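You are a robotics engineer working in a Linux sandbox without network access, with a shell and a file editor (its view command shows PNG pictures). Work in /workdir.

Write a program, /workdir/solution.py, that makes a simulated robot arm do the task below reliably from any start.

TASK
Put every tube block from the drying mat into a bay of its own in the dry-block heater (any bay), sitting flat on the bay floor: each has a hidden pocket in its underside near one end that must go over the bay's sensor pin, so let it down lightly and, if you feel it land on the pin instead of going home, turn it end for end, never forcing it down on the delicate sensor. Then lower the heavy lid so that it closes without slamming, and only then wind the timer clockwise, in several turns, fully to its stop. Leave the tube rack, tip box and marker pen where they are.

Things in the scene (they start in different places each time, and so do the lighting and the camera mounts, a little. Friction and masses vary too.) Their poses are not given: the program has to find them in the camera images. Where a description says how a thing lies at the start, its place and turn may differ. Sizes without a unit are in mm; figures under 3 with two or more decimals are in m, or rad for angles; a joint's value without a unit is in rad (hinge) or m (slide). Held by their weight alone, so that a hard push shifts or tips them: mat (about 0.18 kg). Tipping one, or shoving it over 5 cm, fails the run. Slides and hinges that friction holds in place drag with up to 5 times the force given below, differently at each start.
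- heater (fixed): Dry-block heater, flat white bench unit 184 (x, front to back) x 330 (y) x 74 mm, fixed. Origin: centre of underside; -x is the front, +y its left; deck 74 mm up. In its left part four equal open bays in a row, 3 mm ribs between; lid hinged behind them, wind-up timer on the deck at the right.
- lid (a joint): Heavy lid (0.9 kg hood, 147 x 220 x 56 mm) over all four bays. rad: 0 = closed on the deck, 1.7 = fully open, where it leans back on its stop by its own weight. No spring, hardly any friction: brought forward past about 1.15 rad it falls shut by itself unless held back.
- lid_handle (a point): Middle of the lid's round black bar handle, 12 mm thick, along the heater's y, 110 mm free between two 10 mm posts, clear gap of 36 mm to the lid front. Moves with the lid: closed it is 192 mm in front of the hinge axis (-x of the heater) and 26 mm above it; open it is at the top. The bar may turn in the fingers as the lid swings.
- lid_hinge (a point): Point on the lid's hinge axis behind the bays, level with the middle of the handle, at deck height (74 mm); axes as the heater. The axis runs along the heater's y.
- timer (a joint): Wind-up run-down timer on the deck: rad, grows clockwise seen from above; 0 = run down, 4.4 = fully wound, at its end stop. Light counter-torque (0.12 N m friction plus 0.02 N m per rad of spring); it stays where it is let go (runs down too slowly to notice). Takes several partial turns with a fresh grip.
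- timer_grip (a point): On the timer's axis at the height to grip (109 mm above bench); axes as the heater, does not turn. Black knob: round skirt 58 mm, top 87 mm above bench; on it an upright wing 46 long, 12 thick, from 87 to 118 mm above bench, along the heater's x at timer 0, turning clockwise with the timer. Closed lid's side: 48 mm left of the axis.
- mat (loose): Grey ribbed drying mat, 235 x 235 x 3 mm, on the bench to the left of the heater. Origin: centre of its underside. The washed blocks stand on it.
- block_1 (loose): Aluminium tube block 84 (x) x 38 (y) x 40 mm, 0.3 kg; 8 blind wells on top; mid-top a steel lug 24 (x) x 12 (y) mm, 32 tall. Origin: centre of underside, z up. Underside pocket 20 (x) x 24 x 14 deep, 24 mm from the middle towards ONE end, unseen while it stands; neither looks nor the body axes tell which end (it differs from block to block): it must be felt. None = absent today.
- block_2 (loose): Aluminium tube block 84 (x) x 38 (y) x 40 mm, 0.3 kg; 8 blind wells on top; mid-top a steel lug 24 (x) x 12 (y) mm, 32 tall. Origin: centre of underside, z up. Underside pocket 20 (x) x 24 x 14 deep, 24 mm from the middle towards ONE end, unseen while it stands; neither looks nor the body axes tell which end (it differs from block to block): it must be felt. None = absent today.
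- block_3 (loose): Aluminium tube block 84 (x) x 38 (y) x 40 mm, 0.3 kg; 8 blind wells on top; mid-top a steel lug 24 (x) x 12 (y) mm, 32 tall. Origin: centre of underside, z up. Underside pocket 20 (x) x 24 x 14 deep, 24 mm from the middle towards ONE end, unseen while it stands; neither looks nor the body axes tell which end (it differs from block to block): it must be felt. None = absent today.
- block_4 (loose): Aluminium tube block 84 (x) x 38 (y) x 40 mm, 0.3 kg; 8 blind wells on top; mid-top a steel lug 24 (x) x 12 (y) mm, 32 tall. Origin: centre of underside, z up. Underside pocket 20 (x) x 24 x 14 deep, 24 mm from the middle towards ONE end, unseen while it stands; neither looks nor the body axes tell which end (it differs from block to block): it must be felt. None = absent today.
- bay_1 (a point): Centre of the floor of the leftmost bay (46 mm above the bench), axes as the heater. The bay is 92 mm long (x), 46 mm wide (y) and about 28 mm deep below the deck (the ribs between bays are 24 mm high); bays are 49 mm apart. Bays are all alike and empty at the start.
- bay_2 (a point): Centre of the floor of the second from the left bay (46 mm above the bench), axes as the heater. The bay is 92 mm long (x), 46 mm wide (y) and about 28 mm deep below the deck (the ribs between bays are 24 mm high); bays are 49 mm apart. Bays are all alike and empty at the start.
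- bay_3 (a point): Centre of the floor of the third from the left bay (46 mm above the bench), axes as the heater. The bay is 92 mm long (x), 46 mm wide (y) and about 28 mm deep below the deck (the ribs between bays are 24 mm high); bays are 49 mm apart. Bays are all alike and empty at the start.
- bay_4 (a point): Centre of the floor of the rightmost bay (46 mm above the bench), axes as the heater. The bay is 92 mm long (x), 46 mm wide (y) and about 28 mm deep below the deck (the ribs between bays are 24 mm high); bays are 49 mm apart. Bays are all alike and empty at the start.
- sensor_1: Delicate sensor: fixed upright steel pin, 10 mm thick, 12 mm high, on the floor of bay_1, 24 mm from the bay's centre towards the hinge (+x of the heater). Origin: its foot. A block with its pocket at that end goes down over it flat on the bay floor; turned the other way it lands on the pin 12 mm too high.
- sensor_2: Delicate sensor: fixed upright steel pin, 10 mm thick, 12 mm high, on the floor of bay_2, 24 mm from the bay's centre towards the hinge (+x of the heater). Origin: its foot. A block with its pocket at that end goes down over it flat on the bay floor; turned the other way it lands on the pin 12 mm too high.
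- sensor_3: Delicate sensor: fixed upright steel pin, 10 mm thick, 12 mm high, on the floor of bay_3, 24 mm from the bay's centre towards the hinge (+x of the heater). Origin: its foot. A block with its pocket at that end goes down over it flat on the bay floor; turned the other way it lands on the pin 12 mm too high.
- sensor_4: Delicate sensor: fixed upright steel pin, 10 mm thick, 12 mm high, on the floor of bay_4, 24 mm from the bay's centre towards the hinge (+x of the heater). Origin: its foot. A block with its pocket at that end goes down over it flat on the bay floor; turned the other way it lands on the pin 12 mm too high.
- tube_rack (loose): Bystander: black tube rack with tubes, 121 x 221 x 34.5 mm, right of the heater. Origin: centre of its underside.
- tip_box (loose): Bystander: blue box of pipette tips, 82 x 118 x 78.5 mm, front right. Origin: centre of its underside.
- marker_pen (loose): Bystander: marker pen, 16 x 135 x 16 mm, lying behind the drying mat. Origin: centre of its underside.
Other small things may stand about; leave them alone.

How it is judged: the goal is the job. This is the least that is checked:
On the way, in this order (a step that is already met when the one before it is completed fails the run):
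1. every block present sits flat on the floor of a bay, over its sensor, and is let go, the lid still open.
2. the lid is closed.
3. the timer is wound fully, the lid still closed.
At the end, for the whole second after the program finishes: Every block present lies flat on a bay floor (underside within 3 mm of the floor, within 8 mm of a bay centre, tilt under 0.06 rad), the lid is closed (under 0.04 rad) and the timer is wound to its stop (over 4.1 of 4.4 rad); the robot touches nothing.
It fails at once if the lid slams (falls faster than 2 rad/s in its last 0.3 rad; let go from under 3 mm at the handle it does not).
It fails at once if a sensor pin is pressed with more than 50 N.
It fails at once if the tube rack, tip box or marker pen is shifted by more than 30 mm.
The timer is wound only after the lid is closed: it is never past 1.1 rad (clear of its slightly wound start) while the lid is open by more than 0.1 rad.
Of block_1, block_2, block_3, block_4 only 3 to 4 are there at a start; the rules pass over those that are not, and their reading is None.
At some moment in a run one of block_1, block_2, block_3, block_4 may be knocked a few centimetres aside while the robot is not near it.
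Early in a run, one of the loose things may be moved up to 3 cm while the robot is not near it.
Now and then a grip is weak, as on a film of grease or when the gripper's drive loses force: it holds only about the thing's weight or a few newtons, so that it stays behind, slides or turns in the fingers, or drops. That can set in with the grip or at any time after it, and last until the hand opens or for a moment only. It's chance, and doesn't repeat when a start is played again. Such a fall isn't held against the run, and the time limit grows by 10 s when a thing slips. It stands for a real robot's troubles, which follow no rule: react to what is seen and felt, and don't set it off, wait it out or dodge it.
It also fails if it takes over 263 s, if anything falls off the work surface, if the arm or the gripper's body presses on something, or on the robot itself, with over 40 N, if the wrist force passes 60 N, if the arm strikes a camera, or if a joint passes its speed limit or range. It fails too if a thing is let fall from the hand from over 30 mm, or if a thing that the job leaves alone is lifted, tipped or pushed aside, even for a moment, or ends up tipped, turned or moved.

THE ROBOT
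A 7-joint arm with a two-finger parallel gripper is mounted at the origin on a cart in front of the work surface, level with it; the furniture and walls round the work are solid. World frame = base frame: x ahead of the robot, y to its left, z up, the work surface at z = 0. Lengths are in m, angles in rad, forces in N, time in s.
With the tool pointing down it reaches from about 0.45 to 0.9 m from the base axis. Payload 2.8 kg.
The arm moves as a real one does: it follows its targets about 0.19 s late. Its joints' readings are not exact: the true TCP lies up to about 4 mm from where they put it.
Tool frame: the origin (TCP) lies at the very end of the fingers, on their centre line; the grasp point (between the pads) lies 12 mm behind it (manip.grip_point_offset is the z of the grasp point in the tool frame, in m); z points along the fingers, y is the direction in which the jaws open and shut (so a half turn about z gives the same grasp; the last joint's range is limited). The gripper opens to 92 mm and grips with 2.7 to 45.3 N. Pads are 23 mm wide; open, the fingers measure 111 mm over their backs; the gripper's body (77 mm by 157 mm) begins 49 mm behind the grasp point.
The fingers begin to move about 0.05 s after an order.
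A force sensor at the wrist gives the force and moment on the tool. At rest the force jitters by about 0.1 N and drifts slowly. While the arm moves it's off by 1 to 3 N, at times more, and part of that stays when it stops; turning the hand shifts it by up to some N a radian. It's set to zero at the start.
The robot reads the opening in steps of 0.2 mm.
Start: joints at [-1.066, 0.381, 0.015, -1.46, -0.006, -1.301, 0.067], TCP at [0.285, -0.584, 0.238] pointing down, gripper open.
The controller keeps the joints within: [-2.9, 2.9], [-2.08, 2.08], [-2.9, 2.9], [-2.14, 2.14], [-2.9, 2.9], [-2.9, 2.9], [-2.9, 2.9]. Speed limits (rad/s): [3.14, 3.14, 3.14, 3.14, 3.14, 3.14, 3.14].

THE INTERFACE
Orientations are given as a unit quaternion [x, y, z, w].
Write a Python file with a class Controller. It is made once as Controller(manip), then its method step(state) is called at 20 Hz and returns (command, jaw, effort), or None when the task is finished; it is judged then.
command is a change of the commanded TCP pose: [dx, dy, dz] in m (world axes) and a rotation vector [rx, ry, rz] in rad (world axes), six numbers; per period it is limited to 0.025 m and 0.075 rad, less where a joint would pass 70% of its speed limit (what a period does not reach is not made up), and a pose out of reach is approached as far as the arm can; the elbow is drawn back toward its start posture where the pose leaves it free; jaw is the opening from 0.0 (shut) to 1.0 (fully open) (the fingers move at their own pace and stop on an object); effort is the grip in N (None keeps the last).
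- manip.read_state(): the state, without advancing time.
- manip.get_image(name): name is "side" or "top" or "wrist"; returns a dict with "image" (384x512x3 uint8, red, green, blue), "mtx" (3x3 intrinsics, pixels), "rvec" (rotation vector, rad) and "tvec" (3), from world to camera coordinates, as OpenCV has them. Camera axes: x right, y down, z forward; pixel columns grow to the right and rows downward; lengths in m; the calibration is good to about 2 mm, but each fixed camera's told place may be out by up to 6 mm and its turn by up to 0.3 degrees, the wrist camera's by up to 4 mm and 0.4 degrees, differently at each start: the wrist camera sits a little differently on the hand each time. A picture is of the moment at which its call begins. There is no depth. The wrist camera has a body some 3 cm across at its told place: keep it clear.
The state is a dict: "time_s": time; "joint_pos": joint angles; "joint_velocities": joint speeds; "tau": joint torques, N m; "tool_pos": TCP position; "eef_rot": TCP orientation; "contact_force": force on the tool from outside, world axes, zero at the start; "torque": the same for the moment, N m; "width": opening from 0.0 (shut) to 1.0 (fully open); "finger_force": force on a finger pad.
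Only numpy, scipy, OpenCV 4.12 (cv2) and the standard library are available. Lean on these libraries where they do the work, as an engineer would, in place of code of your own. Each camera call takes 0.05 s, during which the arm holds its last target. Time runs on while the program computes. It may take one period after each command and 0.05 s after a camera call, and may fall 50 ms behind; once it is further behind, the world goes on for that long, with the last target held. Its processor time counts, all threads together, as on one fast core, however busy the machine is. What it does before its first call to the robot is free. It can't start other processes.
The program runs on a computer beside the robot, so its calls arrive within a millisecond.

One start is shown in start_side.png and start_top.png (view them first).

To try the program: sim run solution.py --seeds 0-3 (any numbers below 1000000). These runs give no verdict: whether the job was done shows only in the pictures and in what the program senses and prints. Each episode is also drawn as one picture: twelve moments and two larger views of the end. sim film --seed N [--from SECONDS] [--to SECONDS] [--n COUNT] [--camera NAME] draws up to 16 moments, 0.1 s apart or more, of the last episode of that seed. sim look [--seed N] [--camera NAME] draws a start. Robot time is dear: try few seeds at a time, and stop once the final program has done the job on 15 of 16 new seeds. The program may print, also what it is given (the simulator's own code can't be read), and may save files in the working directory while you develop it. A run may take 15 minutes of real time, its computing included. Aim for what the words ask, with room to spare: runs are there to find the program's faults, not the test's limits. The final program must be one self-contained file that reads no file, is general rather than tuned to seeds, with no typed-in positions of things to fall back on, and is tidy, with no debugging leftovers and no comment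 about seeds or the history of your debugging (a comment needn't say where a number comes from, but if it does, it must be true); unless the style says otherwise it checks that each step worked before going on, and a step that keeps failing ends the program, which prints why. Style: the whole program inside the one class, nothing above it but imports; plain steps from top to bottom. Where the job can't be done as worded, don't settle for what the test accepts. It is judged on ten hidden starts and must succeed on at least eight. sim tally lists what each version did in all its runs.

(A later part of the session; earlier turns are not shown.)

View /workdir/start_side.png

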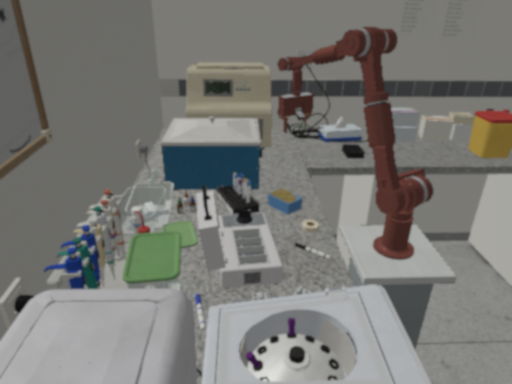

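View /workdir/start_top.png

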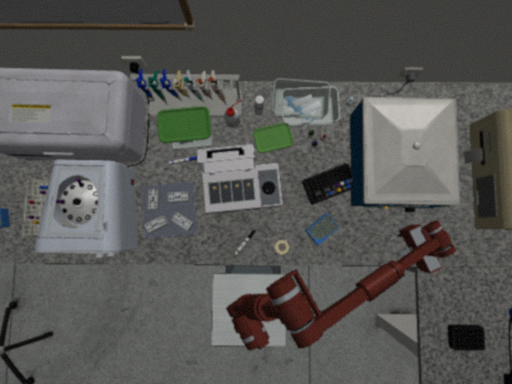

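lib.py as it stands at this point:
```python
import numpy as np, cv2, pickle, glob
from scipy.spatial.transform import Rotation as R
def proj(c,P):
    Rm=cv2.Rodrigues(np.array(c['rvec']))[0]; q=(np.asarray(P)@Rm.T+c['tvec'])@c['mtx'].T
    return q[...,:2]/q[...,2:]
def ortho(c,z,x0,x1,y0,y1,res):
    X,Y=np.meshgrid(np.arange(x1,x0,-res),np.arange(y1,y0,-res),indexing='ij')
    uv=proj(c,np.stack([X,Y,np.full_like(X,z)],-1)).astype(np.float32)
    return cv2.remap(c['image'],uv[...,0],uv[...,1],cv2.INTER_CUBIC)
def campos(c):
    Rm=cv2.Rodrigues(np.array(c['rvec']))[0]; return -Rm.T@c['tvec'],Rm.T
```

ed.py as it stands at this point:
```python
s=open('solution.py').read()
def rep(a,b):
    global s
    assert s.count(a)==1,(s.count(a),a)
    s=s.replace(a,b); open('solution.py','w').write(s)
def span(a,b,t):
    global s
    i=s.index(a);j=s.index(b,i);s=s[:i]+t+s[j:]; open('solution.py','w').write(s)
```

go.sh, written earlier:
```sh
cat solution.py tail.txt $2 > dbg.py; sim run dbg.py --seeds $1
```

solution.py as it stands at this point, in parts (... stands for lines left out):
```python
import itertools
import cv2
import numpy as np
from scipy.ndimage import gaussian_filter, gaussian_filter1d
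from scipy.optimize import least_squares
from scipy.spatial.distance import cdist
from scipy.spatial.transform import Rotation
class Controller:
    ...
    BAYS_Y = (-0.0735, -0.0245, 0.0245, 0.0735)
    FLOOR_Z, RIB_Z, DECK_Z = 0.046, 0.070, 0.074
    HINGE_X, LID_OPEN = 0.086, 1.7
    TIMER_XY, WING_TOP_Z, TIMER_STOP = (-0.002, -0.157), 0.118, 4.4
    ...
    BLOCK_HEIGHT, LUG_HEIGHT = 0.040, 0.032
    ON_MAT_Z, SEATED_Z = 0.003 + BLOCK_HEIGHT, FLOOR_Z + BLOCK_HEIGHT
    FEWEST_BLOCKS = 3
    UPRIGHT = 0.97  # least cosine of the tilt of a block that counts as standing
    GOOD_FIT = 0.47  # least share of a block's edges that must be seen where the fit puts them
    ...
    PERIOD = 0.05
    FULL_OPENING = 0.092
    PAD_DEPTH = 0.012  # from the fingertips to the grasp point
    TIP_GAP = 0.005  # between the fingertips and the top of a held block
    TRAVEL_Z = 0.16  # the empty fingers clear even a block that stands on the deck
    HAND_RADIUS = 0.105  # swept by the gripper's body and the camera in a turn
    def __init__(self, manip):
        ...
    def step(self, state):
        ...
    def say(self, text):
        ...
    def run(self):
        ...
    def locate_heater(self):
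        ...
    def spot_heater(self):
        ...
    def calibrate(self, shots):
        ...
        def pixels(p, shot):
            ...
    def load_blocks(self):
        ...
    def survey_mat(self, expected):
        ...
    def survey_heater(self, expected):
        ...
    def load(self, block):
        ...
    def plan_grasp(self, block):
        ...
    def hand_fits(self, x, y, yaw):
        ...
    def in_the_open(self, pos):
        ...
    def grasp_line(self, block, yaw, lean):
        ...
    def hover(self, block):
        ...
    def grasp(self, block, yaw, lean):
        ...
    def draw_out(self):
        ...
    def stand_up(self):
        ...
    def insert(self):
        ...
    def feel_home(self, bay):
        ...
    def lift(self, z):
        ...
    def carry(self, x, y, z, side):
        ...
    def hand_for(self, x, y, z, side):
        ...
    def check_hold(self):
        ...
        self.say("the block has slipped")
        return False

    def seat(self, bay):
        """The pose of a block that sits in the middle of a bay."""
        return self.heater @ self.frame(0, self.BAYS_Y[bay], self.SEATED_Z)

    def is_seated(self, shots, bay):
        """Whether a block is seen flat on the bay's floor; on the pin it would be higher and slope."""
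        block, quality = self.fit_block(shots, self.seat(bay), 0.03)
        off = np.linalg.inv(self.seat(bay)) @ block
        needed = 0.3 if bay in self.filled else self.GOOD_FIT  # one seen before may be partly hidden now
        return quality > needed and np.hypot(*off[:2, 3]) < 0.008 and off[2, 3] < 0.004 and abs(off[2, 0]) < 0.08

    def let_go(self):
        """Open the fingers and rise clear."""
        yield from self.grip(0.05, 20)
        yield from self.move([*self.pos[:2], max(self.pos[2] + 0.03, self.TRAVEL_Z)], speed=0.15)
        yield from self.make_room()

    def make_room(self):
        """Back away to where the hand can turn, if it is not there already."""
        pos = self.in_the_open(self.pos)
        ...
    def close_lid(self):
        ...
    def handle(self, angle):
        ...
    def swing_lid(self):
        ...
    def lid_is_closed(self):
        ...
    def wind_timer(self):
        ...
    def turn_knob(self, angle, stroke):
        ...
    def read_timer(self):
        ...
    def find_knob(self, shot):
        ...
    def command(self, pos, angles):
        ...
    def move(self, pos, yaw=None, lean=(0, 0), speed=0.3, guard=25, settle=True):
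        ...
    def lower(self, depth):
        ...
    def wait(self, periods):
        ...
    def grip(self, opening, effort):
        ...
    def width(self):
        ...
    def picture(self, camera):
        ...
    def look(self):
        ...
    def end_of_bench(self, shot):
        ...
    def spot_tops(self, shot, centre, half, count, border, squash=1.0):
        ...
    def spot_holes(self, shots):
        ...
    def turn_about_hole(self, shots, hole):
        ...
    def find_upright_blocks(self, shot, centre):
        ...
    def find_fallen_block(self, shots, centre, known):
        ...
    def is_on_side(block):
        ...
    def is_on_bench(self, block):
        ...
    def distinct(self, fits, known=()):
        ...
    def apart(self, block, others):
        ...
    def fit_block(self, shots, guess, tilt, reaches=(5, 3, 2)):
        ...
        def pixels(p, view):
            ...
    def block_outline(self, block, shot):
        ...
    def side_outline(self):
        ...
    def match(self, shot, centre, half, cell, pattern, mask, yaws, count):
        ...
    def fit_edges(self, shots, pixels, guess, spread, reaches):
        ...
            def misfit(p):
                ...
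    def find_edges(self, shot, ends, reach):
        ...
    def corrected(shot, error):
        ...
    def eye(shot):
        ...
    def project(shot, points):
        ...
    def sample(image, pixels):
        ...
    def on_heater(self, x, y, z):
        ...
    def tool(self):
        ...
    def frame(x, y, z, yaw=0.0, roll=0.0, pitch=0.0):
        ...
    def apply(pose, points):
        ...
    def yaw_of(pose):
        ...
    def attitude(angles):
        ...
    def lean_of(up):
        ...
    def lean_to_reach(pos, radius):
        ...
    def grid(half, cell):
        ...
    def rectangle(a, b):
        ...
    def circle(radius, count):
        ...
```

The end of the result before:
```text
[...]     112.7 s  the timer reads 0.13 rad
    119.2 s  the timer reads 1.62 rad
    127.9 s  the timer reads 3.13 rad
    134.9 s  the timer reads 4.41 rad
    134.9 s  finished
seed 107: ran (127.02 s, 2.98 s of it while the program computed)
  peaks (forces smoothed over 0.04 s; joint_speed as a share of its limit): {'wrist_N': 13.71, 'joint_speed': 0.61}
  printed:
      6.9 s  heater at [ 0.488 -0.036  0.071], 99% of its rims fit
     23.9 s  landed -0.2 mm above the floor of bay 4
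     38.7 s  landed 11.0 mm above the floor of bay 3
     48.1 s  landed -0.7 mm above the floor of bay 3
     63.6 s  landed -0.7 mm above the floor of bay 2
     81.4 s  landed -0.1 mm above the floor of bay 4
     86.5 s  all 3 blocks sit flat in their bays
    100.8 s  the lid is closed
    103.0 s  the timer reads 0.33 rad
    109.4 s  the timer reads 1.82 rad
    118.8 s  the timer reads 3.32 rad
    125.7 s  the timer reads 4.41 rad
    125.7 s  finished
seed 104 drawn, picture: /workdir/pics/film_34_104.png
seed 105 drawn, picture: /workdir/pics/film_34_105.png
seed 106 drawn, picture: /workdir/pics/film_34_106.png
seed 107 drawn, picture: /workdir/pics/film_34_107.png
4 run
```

```bash
cd /workdir; cat > inj4.txt <<'E'

B4=Controller
class Controller(B4):
    def survey_heater(self,e):
        r=yield from super().survey_heater(e)
        raise RuntimeError(str(self.filled))
E
bash go.sh 107 inj4.txt
cat > a5.py <<'E'
from lib import *
from solution import Controller
np.set_printoptions(precision=1,suppress=True,linewidth=170)
for f in sorted(glob.glob('d/r_*.pkl')):
  log,shots,H=pickle.load(open(f,'rb'));Hi=np.linalg.inv(H)
  def L(s):
    class M: get_image=lambda _,n:s
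    c=Controller(M());c.state=s['st'];c.camera_error=s['err'];c.heater=H;return c,c.look()
  for k in range(4,len(shots)-1):
    p=Controller.apply(Hi,shots[k]['st']['tool_pos'])
    if abs(p[0]+.045)<.004 and .04<p[1]<.08 and abs(p[2]-.2)<.004:
        c,a=L(shots[k]);_,b=L(shots[k+1]);t=''
        for bay in range(4):
            B,q=c.fit_block([a,b],c.seat(bay),.03);o=np.linalg.inv(c.seat(bay))@B
            t+='| %s %4.1f %4.1f %4.1f %5.2f q%.2f '%('YN'[not c.is_seated([a,b],bay)],*(o[:3,3]*1000),o[2,0],q)
        print(f[4:9],'%2d'%k,t)
E
python3 a5.py
```

```text
seed 107: ran (71.59 s, 2.99 s of it while the program computed)
  peaks (forces smoothed over 0.04 s; joint_speed as a share of its limit): {'wrist_N': 7.52, 'joint_speed': 0.61}
  printed:
    TAG 27892
      6.7 s  heater at [ 0.488 -0.036  0.071], 99% of its rims fit
       wall 0.500 [0.417 0.28  0.042]
     24.0 s  landed -0.2 mm above the floor of bay 4
     38.7 s  landed 10.6 mm above the floor of bay 3
     48.1 s  landed -0.8 mm above the floor of bay 3
     63.7 s  landed -0.6 mm above the floor of bay 2
     68.4 s  stopped: {1, 2}
seed 107 drawn, picture: /workdir/pics/film_35_107.png
1 run
27649 18 | N  0.6 -3.2  0.3  0.03 q0.43 | N -0.4  0.3  3.4  0.01 q0.12 | N -0.9 -2.6  5.9  0.00 q0.17 | N -1.6 -2.4  4.4 -0.00 q0.08 
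27649 37 | Y  0.7 -3.5  0.3  0.03 q0.59 | Y  1.0 -3.1  0.7  0.03 q0.80 | N -1.0  1.2 -1.3  0.00 q0.27 | N -1.5 -2.5  4.6 -0.01 q0.09 
27649 52 | Y  0.8 -3.5  0.4  0.03 q0.56 | Y  1.0 -3.1  0.9  0.03 q0.78 | Y  0.5 -3.3  2.7  0.05 q0.64 | N -0.7  3.1 -4.2 -0.01 q0.19 
27649 64 | Y  0.7 -3.5  0.4  0.03 q0.57 | Y  1.0 -3.1  0.9  0.03 q0.77 | Y  0.5 -3.2  2.7  0.05 q0.65 | Y  0.2  2.0  1.2  0.01 q0.67 
27892 29 | N  0.1  1.8 -3.1  0.00 q0.16 | Y  0.2  0.7  1.9  0.02 q0.60 | Y -0.1  1.1  1.8  0.01 q0.73 | N -1.9 -1.4  3.1 -0.00 q0.08 
31971 29 | Y  0.1 -0.2  0.2  0.03 q0.70 | Y  0.5 -1.2  0.3  0.03 q0.75 | Y  0.1  0.5  1.0  0.03 q0.76 | N -1.3 -1.1  4.5 -0.01 q0.04 
31971 33 | Y  0.1 -0.2  0.2  0.02 q0.68 | Y  0.5 -1.2  0.3  0.03 q0.74 | Y  0.1  0.5  1.2  0.02 q0.71 | N -1.9 -0.5  3.7 -0.01 q0.05 
33415 29 | Y  0.8 -0.4  1.0  0.03 q0.69 | Y  0.5 -0.6  1.8  0.03 q0.63 | Y  0.5 -0.1  1.5  0.02 q0.69 | N -2.1  0.6  1.5 -0.02 q0.07 
34934 40 | Y  0.8  0.2  0.8  0.02 q0.68 | Y  0.4  1.5  2.2  0.01 q0.70 | Y  0.3 -0.8  2.2  0.02 q0.69 | Y  0.5 -0.0  1.6  0.02 q0.66 
46083 41 | Y  0.5  0.8  0.5  0.01 q0.67 | Y  0.4  1.4  2.3  0.02 q0.69 | Y  0.0  1.2  2.2  0.02 q0.76 | Y  0.3  0.8  1.7  0.01 q0.64 
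60198 38 | Y  0.9 -0.2  0.2  0.02 q0.74 | Y  0.5 -0.5  1.1  0.02 q0.68 | Y  0.3  1.0  1.1  0.02 q0.75 | Y -0.3  1.0  1.0  0.01 q0.65 
bad1. 34 | Y  0.3  0.2  1.0  0.02 q0.63 | Y  0.4  1.7  1.4  0.02 q0.60 | Y  0.2 -0.4  1.3  0.02 q0.68 | N -2.2  0.7  1.4 -0.01 q0.07 
bad1. 39 | N -0.1 -2.1  1.7  0.02 q0.33 | N  1.9  1.3  8.6  0.01 q0.12 | Y  0.7 -0.3  1.0  0.02 q0.72 | N -2.2  0.8  1.1 -0.02 q0.08 
t1.pk 10 | N -2.0 -0.8  0.4 -0.03 q0.07 | N -1.0  0.4  5.8  0.00 q0.24 | N -0.5  0.8 -2.3 -0.01 q0.08 | N -0.1 -0.8  0.8  0.02 q0.07 
t1.pk 20 | Y  1.0  0.0  0.4  0.02 q0.72 | N -1.1  0.5  6.1  0.00 q0.25 | N  0.2 -1.4  2.8 -0.00 q0.03 | N -0.8 -0.0 -1.2  0.01 q0.06 
t1.pk 25 | Y  1.0 -0.0  0.2  0.02 q0.74 | N -1.0  0.4  5.8  0.00 q0.24 | N -0.9 -2.6  2.9 -0.01 q0.10 | N  0.2 -0.4  0.2 -0.01 q0.07 
t1.pk 35 | Y  1.0  0.0  0.2  0.02 q0.76 | Y  0.3  0.8  1.2  0.02 q0.62 | N -0.8 -3.1  5.7 -0.00 q0.17 | N -1.5 -1.8  3.5  0.00 q0.07 
t1.pk 43 | Y  1.0  0.0  0.3  0.02 q0.73 | Y  0.7 -2.9  0.5  0.02 q0.79 | N  0.0  0.0 -1.5  0.01 q0.12 | N  0.5 -0.8  1.2  0.00 q0.09 
t1.pk 55 | Y  1.0  0.0  0.3  0.02 q0.73 | Y  0.7 -2.9  0.9  0.03 q0.78 | Y  0.5 -3.7  1.4  0.06 q0.57 | N -1.0 -2.1 -0.2 -0.00 q0.14 
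t1.pk 60 | Y  1.0  0.0  0.2  0.02 q0.74 | Y  0.7 -2.9  0.6  0.02 q0.78 | Y  0.6 -3.8  1.7  0.06 q0.58 | N -1.1 -2.1 -1.0 -0.00 q0.15 
t2.pk  7 | N -0.8  1.2  1.2 -0.00 q0.12 | N -1.1  0.9  5.9  0.00 q0.18 | N -0.7 -3.0  6.2 -0.00 q0.21 | N -1.6 -2.5  4.3 -0.00 q0.09 
t2.pk 15 | N  0.3  1.1  3.1 -0.01 q0.08 | N  2.0  0.6  4.0  0.05 q0.15 | N -0.8 -2.8  6.1 -0.00 q0.21 | N -1.8 -2.4  4.1  0.00 q0.08 
t2.pk 27 | Y  0.0 -2.3  0.9  0.02 q0.51 | N -0.3 -0.7  1.1 -0.03 q0.10 | N -0.8 -1.0  2.6 -0.03 q0.12 | N -1.6 -2.6  4.7 -0.00 q0.09 
t2.pk 36 | Y -0.0 -2.2  0.8  0.02 q0.52 | N -0.5 -0.7  0.3 -0.02 q0.10 | N -0.6 -1.0  2.2 -0.03 q0.11 | N -1.7 -2.3  4.0 -0.00 q0.09
```

```bash
cd /workdir; python3 - <<'E'
from ed import *
span("    def is_seated(","    def let_go(",'''    def is_seated(self, shots, bay):
        """Whether a block is seen flat on the bay's floor; on the pin it would be higher and slope."""
        # Short searches from several starts, because the bay's rim makes edges close to the block's.
        starts = [self.seat(bay) @ self.frame(x, y, 0) for x, y in itertools.product((-0.003, 0, 0.003), repeat=2)]
        block, quality = max((self.fit_block(shots, start, 0.03, (2, 2, 2)) for start in starts),
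                             key=lambda fit: fit[1])
        off = np.linalg.inv(self.seat(bay)) @ block
        needed = 0.35 if bay in self.filled else self.GOOD_FIT  # one seen before may be partly hidden now
        return quality > needed and np.hypot(*off[:2, 3]) < 0.008 and off[2, 3] < 0.0045 and abs(off[2, 0]) < 0.09

''')
E
python3 - <<'E'
s=open('a5.py').read()
s=s.replace("B,q=c.fit_block([a,b],c.seat(bay),.03)","B,q=max((c.fit_block([a,b],c.seat(bay)@c.frame(x,y,0),.03,(2,2,2)) for x in(-.003,0,.003) for y in(-.003,0,.003)),key=lambda f:f[1])")
s+='''
    if abs(p[0])<.005 and abs(p[1])<.08 and abs(p[2]-.16)<.003 and abs(shots[k]['st']['width']*92-50)<2:
        c,a=L(shots[k]);bay=int(np.argmin(abs(np.array(c.BAYS_Y)-p[1])));print('NY'[int(c.is_seated([a],bay))].lower(),end='')
'''
exec(s)
E
```

```text
yyyyy27649 18 | Y  0.6 -3.7  0.3  0.02 q0.53 | N -0.1  3.1 -0.1  0.01 q0.13 | N -3.5  0.2  0.1  0.00 q0.12 | N -2.4 -1.3  2.6 -0.00 q0.10 
y27649 37 | Y  0.7 -3.6  0.4  0.02 q0.63 | Y  1.0 -3.3  0.9  0.02 q0.77 | N -4.9  2.1  2.6  0.00 q0.39 | N  2.9  5.1 -3.8 -0.00 q0.09 
y27649 52 | Y  0.7 -3.6  0.6  0.02 q0.62 | Y  1.0 -3.4  0.9  0.02 q0.79 | Y  0.3 -3.6  1.4  0.02 q0.72 | N -4.9  3.1  1.0 -0.02 q0.26 
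y27649 64 | Y  0.6 -3.6  0.5  0.02 q0.66 | Y  1.0 -3.3  0.9  0.02 q0.79 | Y  0.3 -3.6  1.4  0.02 q0.72 | Y  0.1  2.1  1.2  0.01 q0.67 
yyy27892 29 | Y  4.2  4.3  0.9  0.01 q0.67 | Y  0.2  0.6  1.0  0.01 q0.62 | Y -0.1  1.0  1.3  0.01 q0.74 | N  2.9  4.8 -3.8 -0.00 q0.10 
yyyyyy31971 29 | Y  0.5 -0.1  0.4  0.01 q0.72 | Y  0.7 -1.1 -0.4  0.02 q0.73 | Y  0.1  0.5  0.5  0.03 q0.69 | N -3.0  4.0 -1.0 -0.02 q0.10 
31971 33 | Y  0.1 -0.2  0.1  0.02 q0.67 | Y  0.7 -1.1 -0.4  0.02 q0.75 | Y  0.0  0.5  0.7  0.02 q0.66 | N -3.0  4.0 -1.0 -0.02 q0.12 
yyyy33415 29 | Y  0.8 -0.4  1.0  0.03 q0.70 | Y  0.4 -0.6  0.9  0.02 q0.64 | Y  0.5 -0.1  1.2  0.02 q0.70 | N -2.9  3.9 -1.3 -0.01 q0.09 
yyyyy34934 40 | Y  0.7  0.1  0.7  0.01 q0.69 | Y  0.3  1.8  1.7  0.02 q0.70 | Y  0.2 -0.2  1.1  0.01 q0.64 | Y  0.5  0.0  1.5  0.01 q0.64 
yyyy46083 41 | Y  0.5  0.6  0.2  0.01 q0.64 | Y  0.3  1.8  1.3  0.01 q0.67 | Y  0.0  1.2  1.7  0.02 q0.74 | Y  0.3  1.3  1.1  0.01 q0.66 
yyyyyyy60198 38 | Y  1.3 -0.2  0.2  0.01 q0.73 | Y  0.5 -0.4  0.6  0.02 q0.64 | Y  0.2  1.0  0.7  0.01 q0.76 | Y -0.3  1.0  0.8  0.00 q0.65 
yyybad1. 34 | Y  0.3  0.2  1.0  0.01 q0.65 | Y  0.2  2.1  1.3  0.02 q0.64 | Y  0.1 -0.3  0.8  0.01 q0.65 | N -3.3  4.2 -2.0 -0.01 q0.10 
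bad1. 39 | N -0.1 -3.7 -0.2  0.01 q0.42 | N -2.3  3.2  2.0  0.00 q0.15 | Y  0.6 -0.2  0.8  0.02 q0.69 | N -3.5  4.2 -2.2 -0.01 q0.11 
yt1.pk 10 | N -2.3  4.5  3.5  0.00 q0.17 | N -1.9  0.2  5.3  0.00 q0.25 | N -2.0 -3.6  5.2  0.01 q0.21 | N -3.0  4.4 -0.5 -0.00 q0.09 
yt1.pk 20 | Y  0.9 -0.0  0.2  0.02 q0.72 | N  3.7  0.4  5.9  0.01 q0.23 | N -1.0 -3.5  5.6  0.01 q0.17 | N  3.7  3.7  1.3 -0.00 q0.09 
t1.pk 25 | Y  0.9 -0.0  0.0  0.02 q0.74 | N  3.4  0.5  5.8  0.00 q0.23 | N  3.7 -3.6  5.2  0.01 q0.19 | N -0.1 -2.8 -0.4 -0.01 q0.10 
yt1.pk 35 | Y  0.9 -0.0  0.0  0.02 q0.74 | Y  0.2  0.7  0.4  0.01 q0.63 | N -1.2 -3.3  5.8  0.00 q0.23 | N -2.9  3.5  0.6 -0.01 q0.08 
t1.pk 43 | Y  1.4 -0.1  0.2  0.01 q0.72 | Y  0.6 -3.1  0.5  0.01 q0.77 | N -3.4 -0.1 -1.1  0.00 q0.15 | N  3.0  4.5 -0.5  0.00 q0.11 
yt1.pk 55 | Y  1.4 -0.1  0.3  0.01 q0.73 | Y  0.5 -3.1  0.5  0.01 q0.78 | Y  0.5 -4.2  1.2  0.03 q0.68 | N -3.7 -2.1 -2.5  0.01 q0.19 
t1.pk 60 | Y  0.9 -0.0  0.1  0.02 q0.74 | Y  0.6 -3.1  0.5  0.02 q0.78 | Y  0.5 -4.3  1.1  0.02 q0.68 | N -3.7 -2.1 -2.5  0.01 q0.20 
t2.pk  7 | N  3.6  2.6 -0.4  0.01 q0.13 | N -2.9  2.8  0.2 -0.00 q0.17 | N -2.1 -3.5  3.9 -0.00 q0.16 | N  2.8  4.8 -3.9 -0.00 q0.09 
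t2.pk 15 | N -2.8 -0.1  1.1 -0.00 q0.10 | N  2.7  3.0 -1.0 -0.01 q0.16 | N -2.2 -3.6  3.1 -0.01 q0.16 | N -0.5  5.1 -4.7  0.00 q0.09 
yt2.pk 27 | Y  0.0 -2.6  0.6  0.01 q0.56 | N -3.5 -2.9 -2.6  0.02 q0.18 | N -3.1 -0.6  1.5 -0.00 q0.15 | N -0.5  5.1 -4.6  0.01 q0.09 
t2.pk 36 | Y -0.0 -2.6  0.4  0.02 q0.55 | N -3.5 -3.0 -3.0  0.01 q0.16 | N -3.0 -0.6  1.4 -0.00 q0.14 | N -2.3 -1.4  2.6 -0.01 q0.10
```

```bash
cd /workdir; python3 - <<'E'
from ed import *
rep('''        block, quality = max((self.fit_block(shots, start, 0.03, (2, 2, 2)) for start in starts),
''','''        on_pin = self.seat(bay) @ self.frame(-0.007, 0, 0.009, pitch=-0.2)
        block, quality = max((self.fit_block(shots, start, 0.03, (2, 2, 2)) for start in [*starts, on_pin]),
''')
E
python3 a5.py | grep -e ^27649 -e ^27892 | sed 's/ *-\?[0-9]*\.[0-9]*//g; s/q//g'; sim run solution.py --seeds 200-203; sim run solution.py --seeds 204-207
```

```text
27649 18 | Y  | N  | N  | N  
27649 37 | Y  | Y  | N  | N  
27649 52 | Y  | Y  | Y  | N  
27649 64 | Y  | Y  | Y  | Y  
27892 29 | Y  | Y  | Y  | N  
seed 200: ran (132.37 s, 2.02 s of it while the program computed)
  peaks (forces smoothed over 0.04 s; joint_speed as a share of its limit): {'wrist_N': 14.77, 'joint_speed': 0.63}
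  printed:
      7.0 s  heater at [ 0.507 -0.005 -0.051], 100% of its rims fit
     20.5 s  landed 10.9 mm above the floor of bay 4
     29.9 s  landed -1.2 mm above the floor of bay 4
     45.0 s  landed -0.8 mm above the floor of bay 3
     60.0 s  landed 10.8 mm above the floor of bay 2
     69.8 s  landed -0.6 mm above the floor of bay 2
     85.8 s  landed -1.1 mm above the floor of bay 1
     90.6 s  all 4 blocks sit flat in their bays
    105.7 s  the lid is closed
    107.9 s  the timer reads 0.09 rad
    114.5 s  the timer reads 1.57 rad
    123.9 s  the timer reads 3.08 rad
    131.0 s  the timer reads 4.41 rad
    131.0 s  finished
seed 201: ran (112.01 s, 2.21 s of it while the program computed)
  peaks (forces smoothed over 0.04 s; joint_speed as a share of its limit): {'wrist_N': 16.83, 'joint_speed': 0.6}
  printed:
      6.9 s  heater at [ 0.526 -0.088  0.032], 100% of its rims fit
     22.8 s  landed -0.5 mm above the floor of bay 4
     38.8 s  landed -0.6 mm above the floor of bay 3
     53.6 s  landed 11.0 mm above the floor of bay 2
     63.4 s  landed -0.4 mm above the floor of bay 2
     69.2 s  all 3 blocks sit flat in their bays
     85.2 s  the lid is closed
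     87.4 s  the timer reads -0.02 rad
     94.1 s  the timer reads 1.47 rad
    103.5 s  the timer reads 2.98 rad
    110.7 s  the timer reads 4.40 rad
    110.7 s  finished
seed 202: ran (143.34 s, 2.29 s of it while the program computed)
  peaks (forces smoothed over 0.04 s; joint_speed as a share of its limit): {'wrist_N': 12.39, 'joint_speed': 0.62}
  printed:
      6.9 s  heater at [ 0.571 -0.103  0.058], 100% of its rims fit
     18.4 s  the block has slipped
     34.2 s  landed 11.1 mm above the floor of bay 4
     44.9 s  landed -0.4 mm above the floor of bay 4
     59.8 s  landed 11.1 mm above the floor of bay 3
     69.9 s  landed -0.3 mm above the floor of bay 3
     84.8 s  landed 11.8 mm above the floor of bay 2
     94.2 s  landed -0.4 mm above the floor of bay 2
    100.0 s  all 3 blocks sit flat in their bays
    115.5 s  the lid is closed
    117.7 s  the timer reads 0.23 rad
    124.9 s  the timer reads 1.72 rad
    135.0 s  the timer reads 3.22 rad
    142.0 s  the timer reads 4.41 rad
    142.0 s  finished
seed 203: ran (145.27 s, 2.02 s of it while the program computed)
  peaks (forces smoothed over 0.04 s; joint_speed as a share of its limit): {'wrist_N': 14.93, 'joint_speed': 0.61}
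  printed:
      7.1 s  heater at [ 0.561 -0.008 -0.045], 99% of its rims fit
     20.3 s  landed 11.3 mm above the floor of bay 4
     30.1 s  landed -1.3 mm above the floor of bay 4
     45.4 s  landed 10.6 mm above the floor of bay 3
     55.5 s  landed -0.6 mm above the floor of bay 3
     72.4 s  landed -0.5 mm above the floor of bay 2
     87.2 s  landed 11.2 mm above the floor of bay 1
     96.7 s  landed -0.5 mm above the floor of bay 1
    102.8 s  all 4 blocks sit flat in their bays
    118.3 s  the lid is closed
    120.5 s  the timer reads 0.28 rad
    127.7 s  the timer reads 1.78 rad
    137.1 s  the timer reads 3.29 rad
    143.9 s  the timer reads 4.40 rad
    143.9 s  finished
seed 200 drawn, picture: /workdir/pics/film_39_200.png
seed 201 drawn, picture: /workdir/pics/film_39_201.png
seed 202 drawn, picture: /workdir/pics/film_39_202.png
seed 203 drawn, picture: /workdir/pics/film_39_203.png
4 run
seed 204: ran (132.78 s, 2.28 s of it while the program computed)
  peaks (forces smoothed over 0.04 s; joint_speed as a share of its limit): {'wrist_N': 14.82, 'joint_speed': 0.61}
  printed:
      7.0 s  heater at [ 0.573 -0.061 -0.043], 100% of its rims fit
     20.4 s  landed 11.0 mm above the floor of bay 4
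     30.3 s  landed -0.7 mm above the floor of bay 4
     40.0 s  the block has slipped
     54.3 s  landed -0.6 mm above the floor of bay 3
     69.4 s  landed -0.6 mm above the floor of bay 2
     84.5 s  landed -0.9 mm above the floor of bay 1
     90.3 s  all 4 blocks sit flat in their bays
    106.3 s  the lid is closed
    108.5 s  the timer reads 0.43 rad
    114.9 s  the timer reads 1.92 rad
    124.7 s  the timer reads 3.43 rad
    131.4 s  the timer reads 4.41 rad
    131.4 s  finished
seed 205: ran (116.5 s, 2.0 s of it while the program computed)
  peaks (forces smoothed over 0.04 s; joint_speed as a share of its limit): {'wrist_N': 19.72, 'joint_speed': 0.6}
  printed:
      6.9 s  heater at [ 0.516 -0.046 -0.054], 95% of its rims fit
     21.8 s  landed -0.4 mm above the floor of bay 4
     37.5 s  landed -0.6 mm above the floor of bay 3
     52.9 s  landed -0.4 mm above the floor of bay 2
     68.3 s  landed -0.3 mm above the floor of bay 1
     73.0 s  all 4 blocks sit flat in their bays
     89.0 s  the lid is closed
     91.2 s  the timer reads -0.01 rad
     97.8 s  the timer reads 1.48 rad
    107.6 s  the timer reads 2.98 rad
    115.2 s  the timer reads 4.40 rad
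    115.2 s  finished
seed 206: ran (137.72 s, 2.02 s of it while the program computed)
  peaks (forces smoothed over 0.04 s; joint_speed as a share of its limit): {'wrist_N': 15.08, 'joint_speed': 0.61}
  printed:
      8.7 s  heater at [ 0.56   0.025 -0.019], 100% of its rims fit
     22.5 s  landed 10.3 mm above the floor of bay 4
     32.6 s  landed -1.0 mm above the floor of bay 4
     47.2 s  landed 10.9 mm above the floor of bay 3
     57.3 s  landed -0.8 mm above the floor of bay 3
     72.8 s  landed -1.3 mm above the floor of bay 2
     90.6 s  landed -0.7 mm above the floor of bay 1
     95.4 s  all 4 blocks sit flat in their bays
    111.4 s  the lid is closed
    113.6 s  the timer reads 0.29 rad
    120.1 s  the timer reads 1.79 rad
    129.5 s  the timer reads 3.29 rad
    136.4 s  the timer reads 4.40 rad
    136.4 s  finished
seed 207: ran (111.56 s, 2.16 s of it while the program computed)
  peaks (forces smoothed over 0.04 s; joint_speed as a share of its limit): {'wrist_N': 18.83, 'joint_speed': 0.61}
  printed:
      6.9 s  heater at [ 0.486 -0.038  0.03 ], 99% of its rims fit
     23.6 s  landed -0.8 mm above the floor of bay 4
     39.0 s  landed 10.3 mm above the floor of bay 3
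     48.3 s  landed -0.6 mm above the floor of bay 3
     64.5 s  landed -0.9 mm above the floor of bay 2
     69.3 s  all 3 blocks sit flat in their bays
     84.8 s  the lid is closed
     87.0 s  the timer reads 0.01 rad
     93.7 s  the timer reads 1.50 rad
    103.1 s  the timer reads 3.00 rad
    110.2 s  the timer reads 4.41 rad
    110.2 s  finished
seed 204 drawn, picture: /workdir/pics/film_43_204.png
seed 205 drawn, picture: /workdir/pics/film_43_205.png
seed 206 drawn, picture: /workdir/pics/film_43_206.png
seed 207 drawn, picture: /workdir/pics/film_43_207.png
4 run
```

```bash
cd /workdir; sim run solution.py --seeds 208-211 | tee o1.txt; sim run solution.py --seeds 212-215 | tee o2.txt
```

```text
seed 208: ran (150.5 s, 2.05 s of it while the program computed)
  peaks (forces smoothed over 0.04 s; joint_speed as a share of its limit): {'wrist_N': 15.43, 'joint_speed': 0.61}
  printed:
      6.9 s  heater at [ 0.573 -0.079  0.023], 100% of its rims fit
     20.3 s  landed 11.7 mm above the floor of bay 4
     30.3 s  landed -0.4 mm above the floor of bay 4
     45.6 s  landed 11.9 mm above the floor of bay 3
     55.0 s  landed -0.7 mm above the floor of bay 3
     70.4 s  landed 11.3 mm above the floor of bay 2
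     79.9 s  landed -0.7 mm above the floor of bay 2
     94.2 s  landed 11.7 mm above the floor of bay 1
    103.7 s  landed -0.8 mm above the floor of bay 1
    108.5 s  all 4 blocks sit flat in their bays
    124.0 s  the lid is closed
    126.2 s  the timer reads 0.38 rad
    132.7 s  the timer reads 1.88 rad
    142.4 s  the timer reads 3.39 rad
    149.2 s  the timer reads 4.40 rad
    149.2 s  finished
seed 209: ran (143.25 s, 2.0 s of it while the program computed)
  peaks (forces smoothed over 0.04 s; joint_speed as a share of its limit): {'wrist_N': 14.77, 'joint_speed': 0.61}
  printed:
      7.1 s  heater at [ 0.544  0.023 -0.091], 100% of its rims fit
     21.2 s  landed 11.0 mm above the floor of bay 4
     31.3 s  landed -0.5 mm above the floor of bay 4
     46.1 s  landed 0.0 mm above the floor of bay 3
     61.2 s  landed 11.5 mm above the floor of bay 2
     70.6 s  landed -0.2 mm above the floor of bay 2
     86.9 s  landed 11.1 mm above the floor of bay 1
     96.9 s  landed -0.0 mm above the floor of bay 1
    101.7 s  all 4 blocks sit flat in their bays
    117.2 s  the lid is closed
    119.3 s  the timer reads 0.43 rad
    125.8 s  the timer reads 1.93 rad
    135.2 s  the timer reads 3.43 rad
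    141.9 s  the timer reads 4.40 rad
    141.9 s  finished
seed 210: ran (134.94 s, 2.04 s of it while the program computed)
  peaks (forces smoothed over 0.04 s; joint_speed as a share of its limit): {'wrist_N': 11.09, 'joint_speed': 0.59}
  printed:
      7.0 s  heater at [ 0.562 -0.037  0.045], 100% of its rims fit
     20.4 s  landed 11.6 mm above the floor of bay 4
     29.8 s  landed 0.1 mm above the floor of bay 4
     45.2 s  landed -0.4 mm above the floor of bay 3
     60.2 s  landed 11.1 mm above the floor of bay 2
     69.6 s  landed -0.3 mm above the floor of bay 2
     86.1 s  landed 0.7 mm above the floor of bay 1
     91.9 s  all 4 blocks sit flat in their bays
    108.1 s  the lid is closed
    110.3 s  the timer reads 0.02 rad
    116.9 s  the timer reads 1.50 rad
    126.3 s  the timer reads 3.02 rad
    133.6 s  the timer reads 4.42 rad
    133.6 s  finished
seed 211: ran (93.88 s, 1.98 s of it while the program computed)
  peaks (forces smoothed over 0.04 s; joint_speed as a share of its limit): {'wrist_N': 7.52, 'joint_speed': 0.61}
  printed:
      7.1 s  heater at [0.544 0.019 0.044], 94% of its rims fit
     23.3 s  landed 10.8 mm above the floor of bay 4
     32.7 s  landed -0.3 mm above the floor of bay 4
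     48.0 s  landed -0.8 mm above the floor of bay 3
     58.2 s  drawing a block out to where the hand has room
     79.7 s  landed 21.2 mm above the floor of bay 2
     83.7 s  landed 23.6 mm above the floor of bay 2
     87.8 s  landed 22.6 mm above the floor of bay 2
     91.6 s  landed 22.8 mm above the floor of bay 2
     92.5 s  stopped: the block goes into bay 2 neither way round
seed 208 drawn, picture: /workdir/pics/film_47_208.png
seed 209 drawn, picture: /workdir/pics/film_47_209.png
seed 210 drawn, picture: /workdir/pics/film_47_210.png
seed 211 drawn, picture: /workdir/pics/film_47_211.png
4 run
seed 212: ran (134.83 s, 2.28 s of it while the program computed)
  peaks (forces smoothed over 0.04 s; joint_speed as a share of its limit): {'wrist_N': 12.44, 'joint_speed': 0.62}
  printed:
      7.1 s  heater at [0.535 0.034 0.08 ], 100% of its rims fit
     23.3 s  landed -0.1 mm above the floor of bay 4
     41.5 s  landed 10.8 mm above the floor of bay 3
     50.8 s  landed 0.3 mm above the floor of bay 3
     60.3 s  drawing a block out to where the hand has room
     79.2 s  landed 10.9 mm above the floor of bay 2
     88.5 s  landed 0.5 mm above the floor of bay 2
     93.3 s  all 3 blocks sit flat in their bays
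    108.7 s  the lid is closed
    110.9 s  the timer reads 0.43 rad
    117.4 s  the timer reads 1.93 rad
    126.8 s  the timer reads 3.43 rad
    133.5 s  the timer reads 4.40 rad
    133.5 s  finished
seed 213: ran (131.0 s, 2.4 s of it while the program computed)
  peaks (forces smoothed over 0.04 s; joint_speed as a share of its limit): {'wrist_N': 16.48, 'joint_speed': 0.6}
  printed:
      7.1 s  heater at [ 0.53  -0.004 -0.01 ], 100% of its rims fit
     18.3 s  the block has slipped
     35.0 s  landed -0.3 mm above the floor of bay 4
     49.4 s  landed 11.3 mm above the floor of bay 3
     58.8 s  landed -0.7 mm above the floor of bay 3
     73.7 s  landed 11.3 mm above the floor of bay 2
     83.1 s  landed -0.3 mm above the floor of bay 2
     88.5 s  all 3 blocks sit flat in their bays
    104.5 s  the lid is closed
    106.7 s  the timer reads 0.13 rad
    113.2 s  the timer reads 1.63 rad
    122.6 s  the timer reads 3.14 rad
    129.7 s  the timer reads 4.40 rad
    129.7 s  finished
seed 214: ran (122.37 s, 2.17 s of it while the program computed)
  peaks (forces smoothed over 0.04 s; joint_speed as a share of its limit): {'wrist_N': 12.42, 'joint_speed': 0.64}
  printed:
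      7.1 s  heater at [0.472 0.006 0.103], 98% of its rims fit
     23.2 s  landed 10.8 mm above the floor of bay 4
     32.6 s  landed -0.6 mm above the floor of bay 4
     48.5 s  landed -0.8 mm above the floor of bay 3
     67.5 s  landed 10.4 mm above the floor of bay 2
     76.9 s  landed -0.7 mm above the floor of bay 2
     81.6 s  all 3 blocks sit flat in their bays
     97.1 s  the lid is closed
     99.3 s  the timer reads 0.56 rad
    105.8 s  the timer reads 2.06 rad
    114.5 s  the timer reads 3.56 rad
    121.0 s  the timer reads 4.40 rad
    121.0 s  finished
seed 215: ran (121.31 s, 2.16 s of it while the program computed)
  peaks (forces smoothed over 0.04 s; joint_speed as a share of its limit): {'wrist_N': 12.99, 'joint_speed': 0.6}
  printed:
      7.0 s  heater at [ 0.498 -0.002  0.08 ], 100% of its rims fit
     24.6 s  landed 12.1 mm above the floor of bay 4
     34.0 s  landed -0.1 mm above the floor of bay 4
     48.9 s  landed 12.3 mm above the floor of bay 3
     58.6 s  landed -0.0 mm above the floor of bay 3
     74.7 s  landed 0.2 mm above the floor of bay 2
     79.4 s  all 3 blocks sit flat in their bays
     95.1 s  the lid is closed
     97.3 s  the timer reads 0.37 rad
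    103.8 s  the timer reads 1.87 rad
    113.2 s  the timer reads 3.37 rad
    120.0 s  the timer reads 4.41 rad
    120.0 s  finished
seed 212 drawn, picture: /workdir/pics/film_51_212.png
seed 213 drawn, picture: /workdir/pics/film_51_213.png
seed 214 drawn, picture: /workdir/pics/film_51_214.png
seed 215 drawn, picture: /workdir/pics/film_51_215.png
4 run
```

```bash
cd /workdir; sim film --seed 211 --from 70 --to 79.7 --n 9 --camera wrist; cp $(ls -t pics/part* | head -1) v1.png
i=0; for p in 200:90.5 201:69.1 202:99.9 203:102.7 204:90.2 205:72.9 206:95.3 207:69.2 208:108.4 209:101.6 210:91.8 211:91.5 212:93.2 213:88.4 214:81.5 215:79.3; do s=${p%:*}; t=${p#*:}; f=$(sim film --seed $s --from $t --to $(python3 -c "print($t+0.2)") --n 2 --camera wrist | grep -o '/workdir.*png'); cp $f d/chk_$s.png; done
python3 - <<'E'
import cv2,glob,numpy as np
T=[]
for s in range(200,216):
    f=cv2.imread(glob.glob('pics/film_*_%d.png'%s)[0]);c=cv2.imread('d/chk_%d.png'%s)
    t=np.hstack([c[70:290,50:350],cv2.resize(f[790:1010,120:420],(300,220)),f[800:1020,710:1040]]);cv2.putText(t,str(s),(5,20),0,.7,(0,0,255),2);T.append(t)
cv2.imwrite('v.png',np.vstack([np.hstack(T[i:i+2]) for i in range(0,16,2)]))
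E
```

View /workdir/v1.png

View /workdir/v.png

```text
picture: /workdir/pics/part_3_211.png
```

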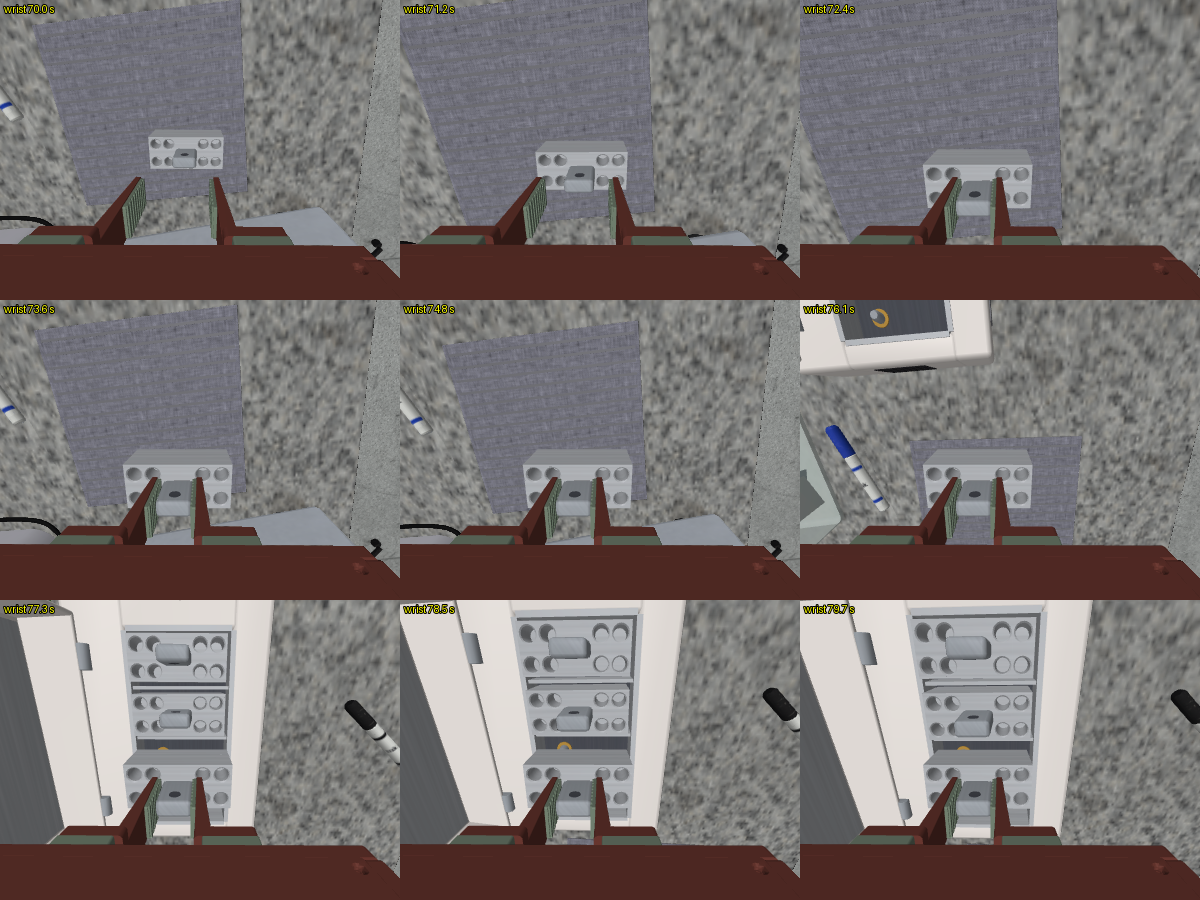

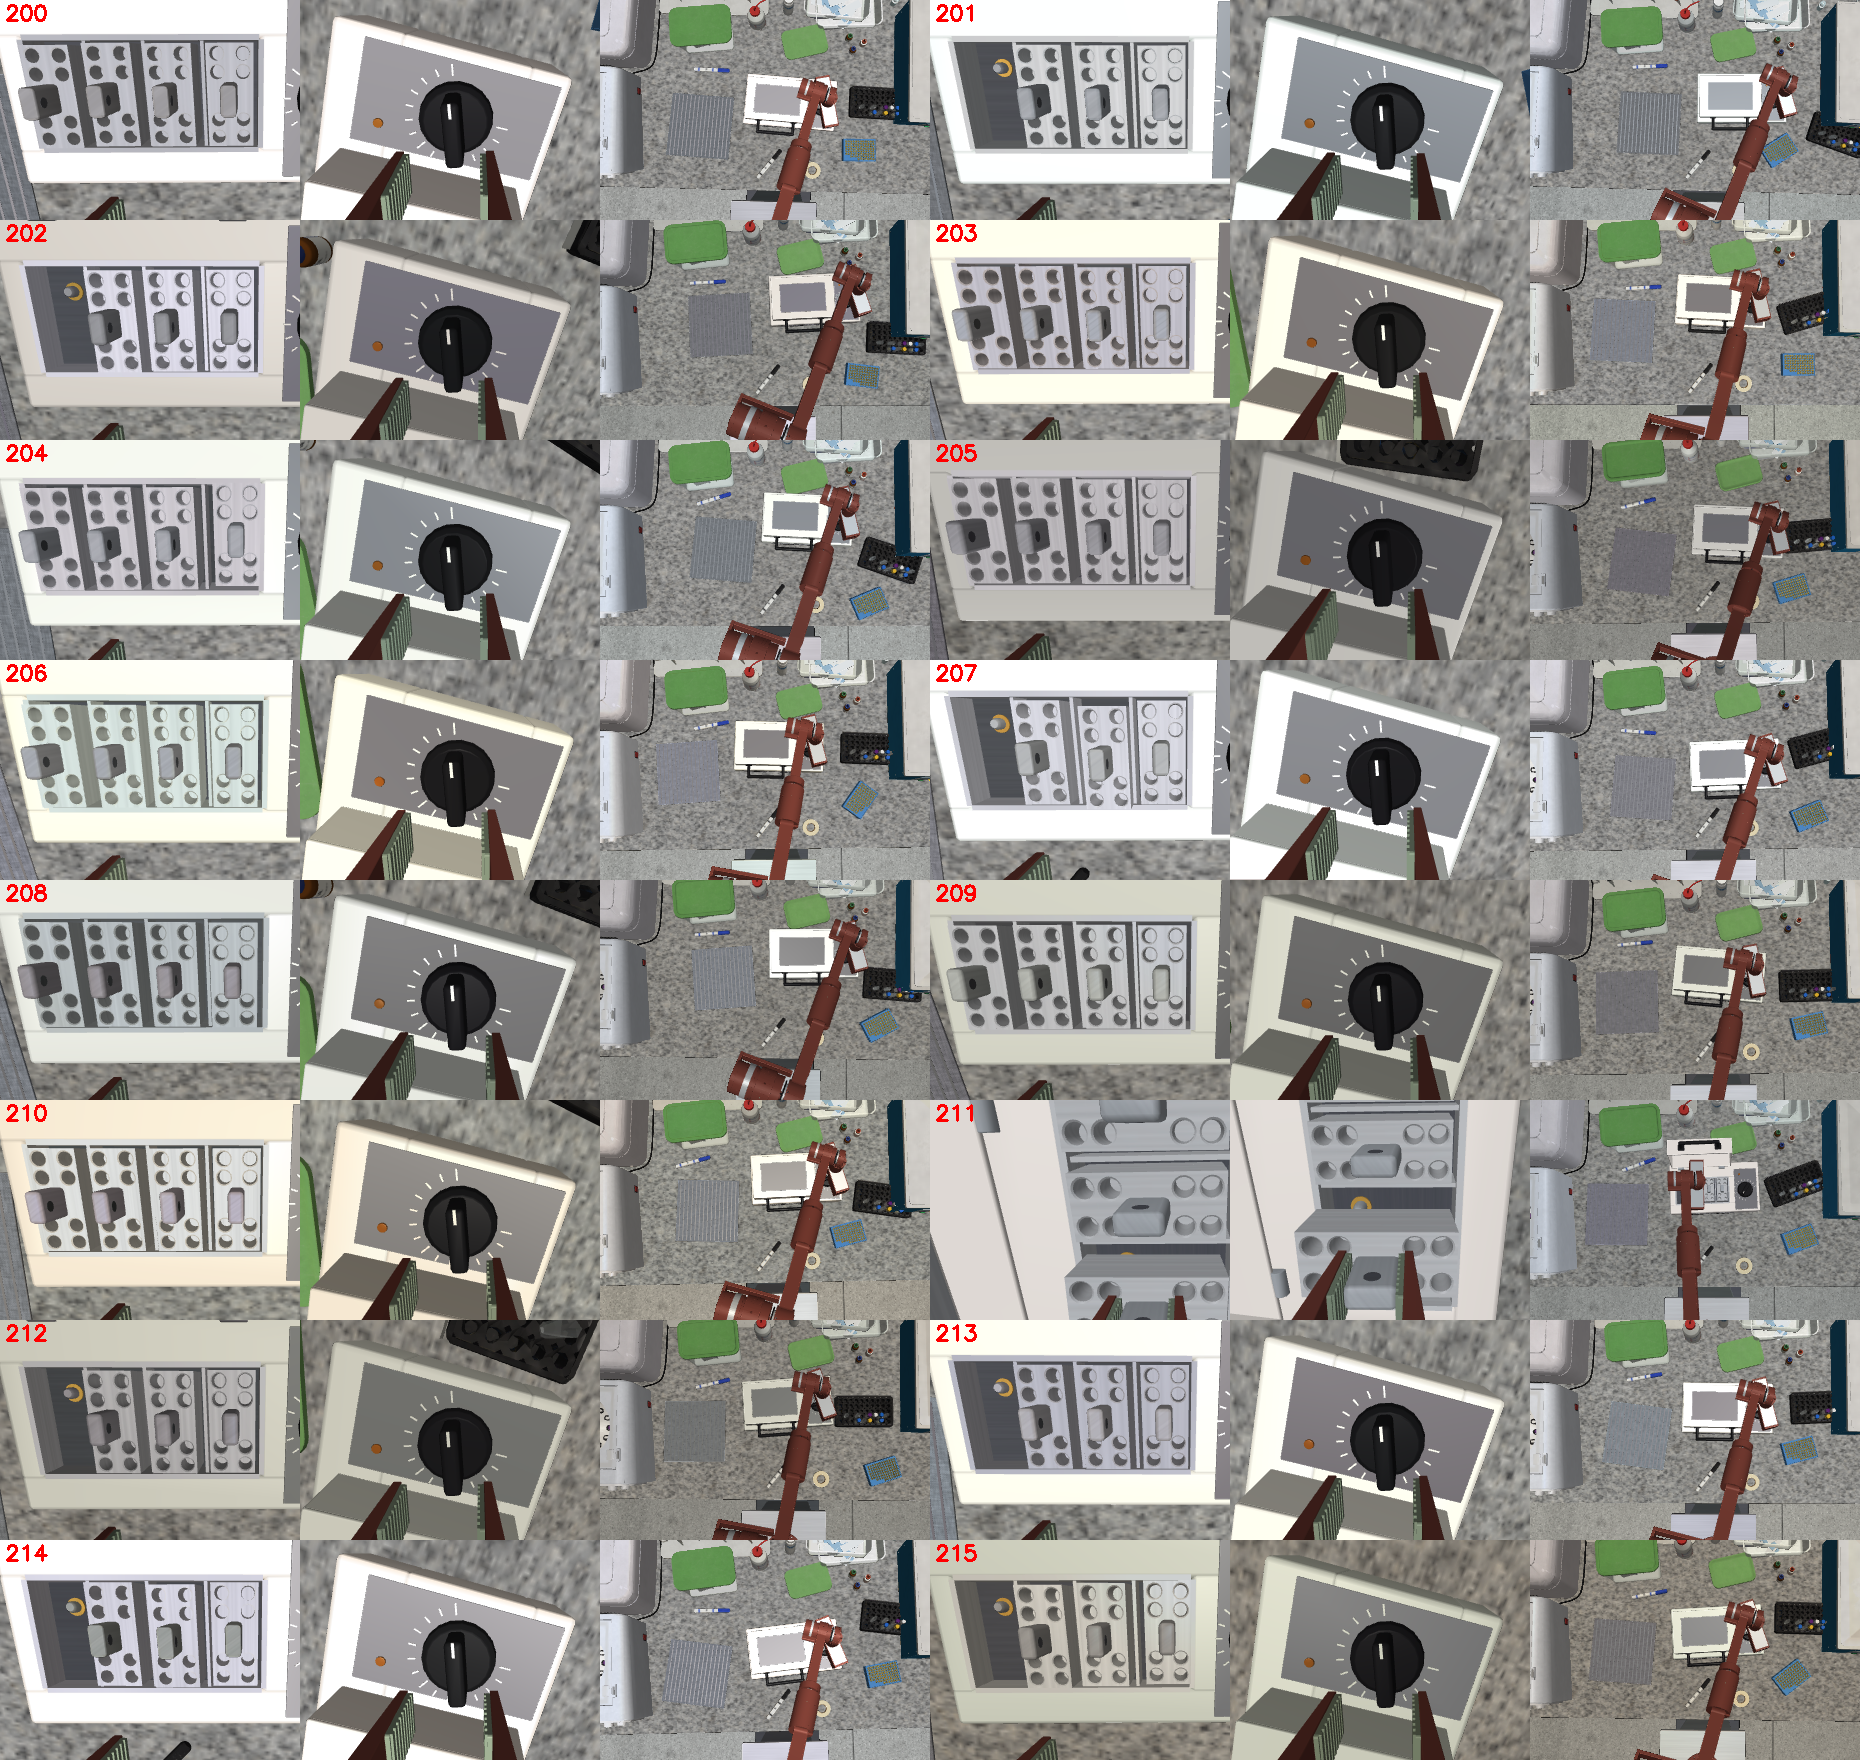

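```bash
cd /workdir; sim tally; python3 - <<'E'
import ast
t=ast.parse(open('solution.py').read());print([type(n).__name__ for n in t.body])
s=open('solution.py').read()
print('unused:',[f.name for f in t.body[-1].body if isinstance(f,ast.FunctionDef) and 'self.'+f.name not in s])
E
grep -n -i -E "seed|debug|pickle|[^_]open\(" solution.py; mkdir -p dev; mv a*.py b.py lg.py lib.py ed.py sheet.py probe*.py dbg.py go.sh *.txt v*.png d dev/; ls
```

```text
versions 1-1: 8 runs
version 2, probe1.py: 1 runs, on seeds 0; peak wrist force 1 N, highest fall 0 mm, largest shift of a thing to be left alone 0 mm
version 3, dbg.py: 1 runs, on seeds 1; peak wrist force 61 N, highest fall 0 mm, largest shift of a thing to be left alone 0 mm
version 4, dbg.py: 2 runs, on seeds 1-2; peak wrist force 41 N, highest fall 0 mm, largest shift of a thing to be left alone 0 mm
version 5, dbg.py: 5 runs, on seeds 1,3-6; peak wrist force 18 N, highest fall 3 mm, largest shift of a thing to be left alone 0 mm
version 6, dbg.py: 3 runs, on seeds 7-9; peak wrist force 46 N, highest fall 10 mm, largest shift of a thing to be left alone 0 mm
version 7, dbg.py: 2 runs, on seeds 7,9; peak wrist force 9 N, highest fall 8 mm, largest shift of a thing to be left alone 0 mm
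version 8, dbg.py: 1 runs, on seeds 9; peak wrist force 8 N, highest fall 11 mm, largest shift of a thing to be left alone 0 mm
version 9, dbg.py: 1 runs, on seeds 10; peak wrist force 12 N, highest fall 0 mm, largest shift of a thing to be left alone 0 mm
version 10, dbg.py: 2 runs, on seeds 1,7; peak wrist force 16 N, highest fall 0 mm, largest shift of a thing to be left alone 0 mm
version 11, solution.py: 8 runs, on seeds 100-107; peak wrist force 19 N, highest fall 0 mm, largest shift of a thing to be left alone 0 mm
version 12, dbg.py: 1 runs, on seeds 107; peak wrist force 8 N, highest fall 0 mm, largest shift of a thing to be left alone 0 mm
version 13, solution.py as it stands: 16 runs, on seeds 200-215; peak wrist force 20 N, highest fall 0 mm, largest shift of a thing to be left alone 0 mm
['Import', 'Import', 'Import', 'ImportFrom', 'ImportFrom', 'ImportFrom', 'ImportFrom', 'ClassDef']
unused: ['__init__', 'step']
dev
pics
solution.py
start_side.png
start_top.png
```

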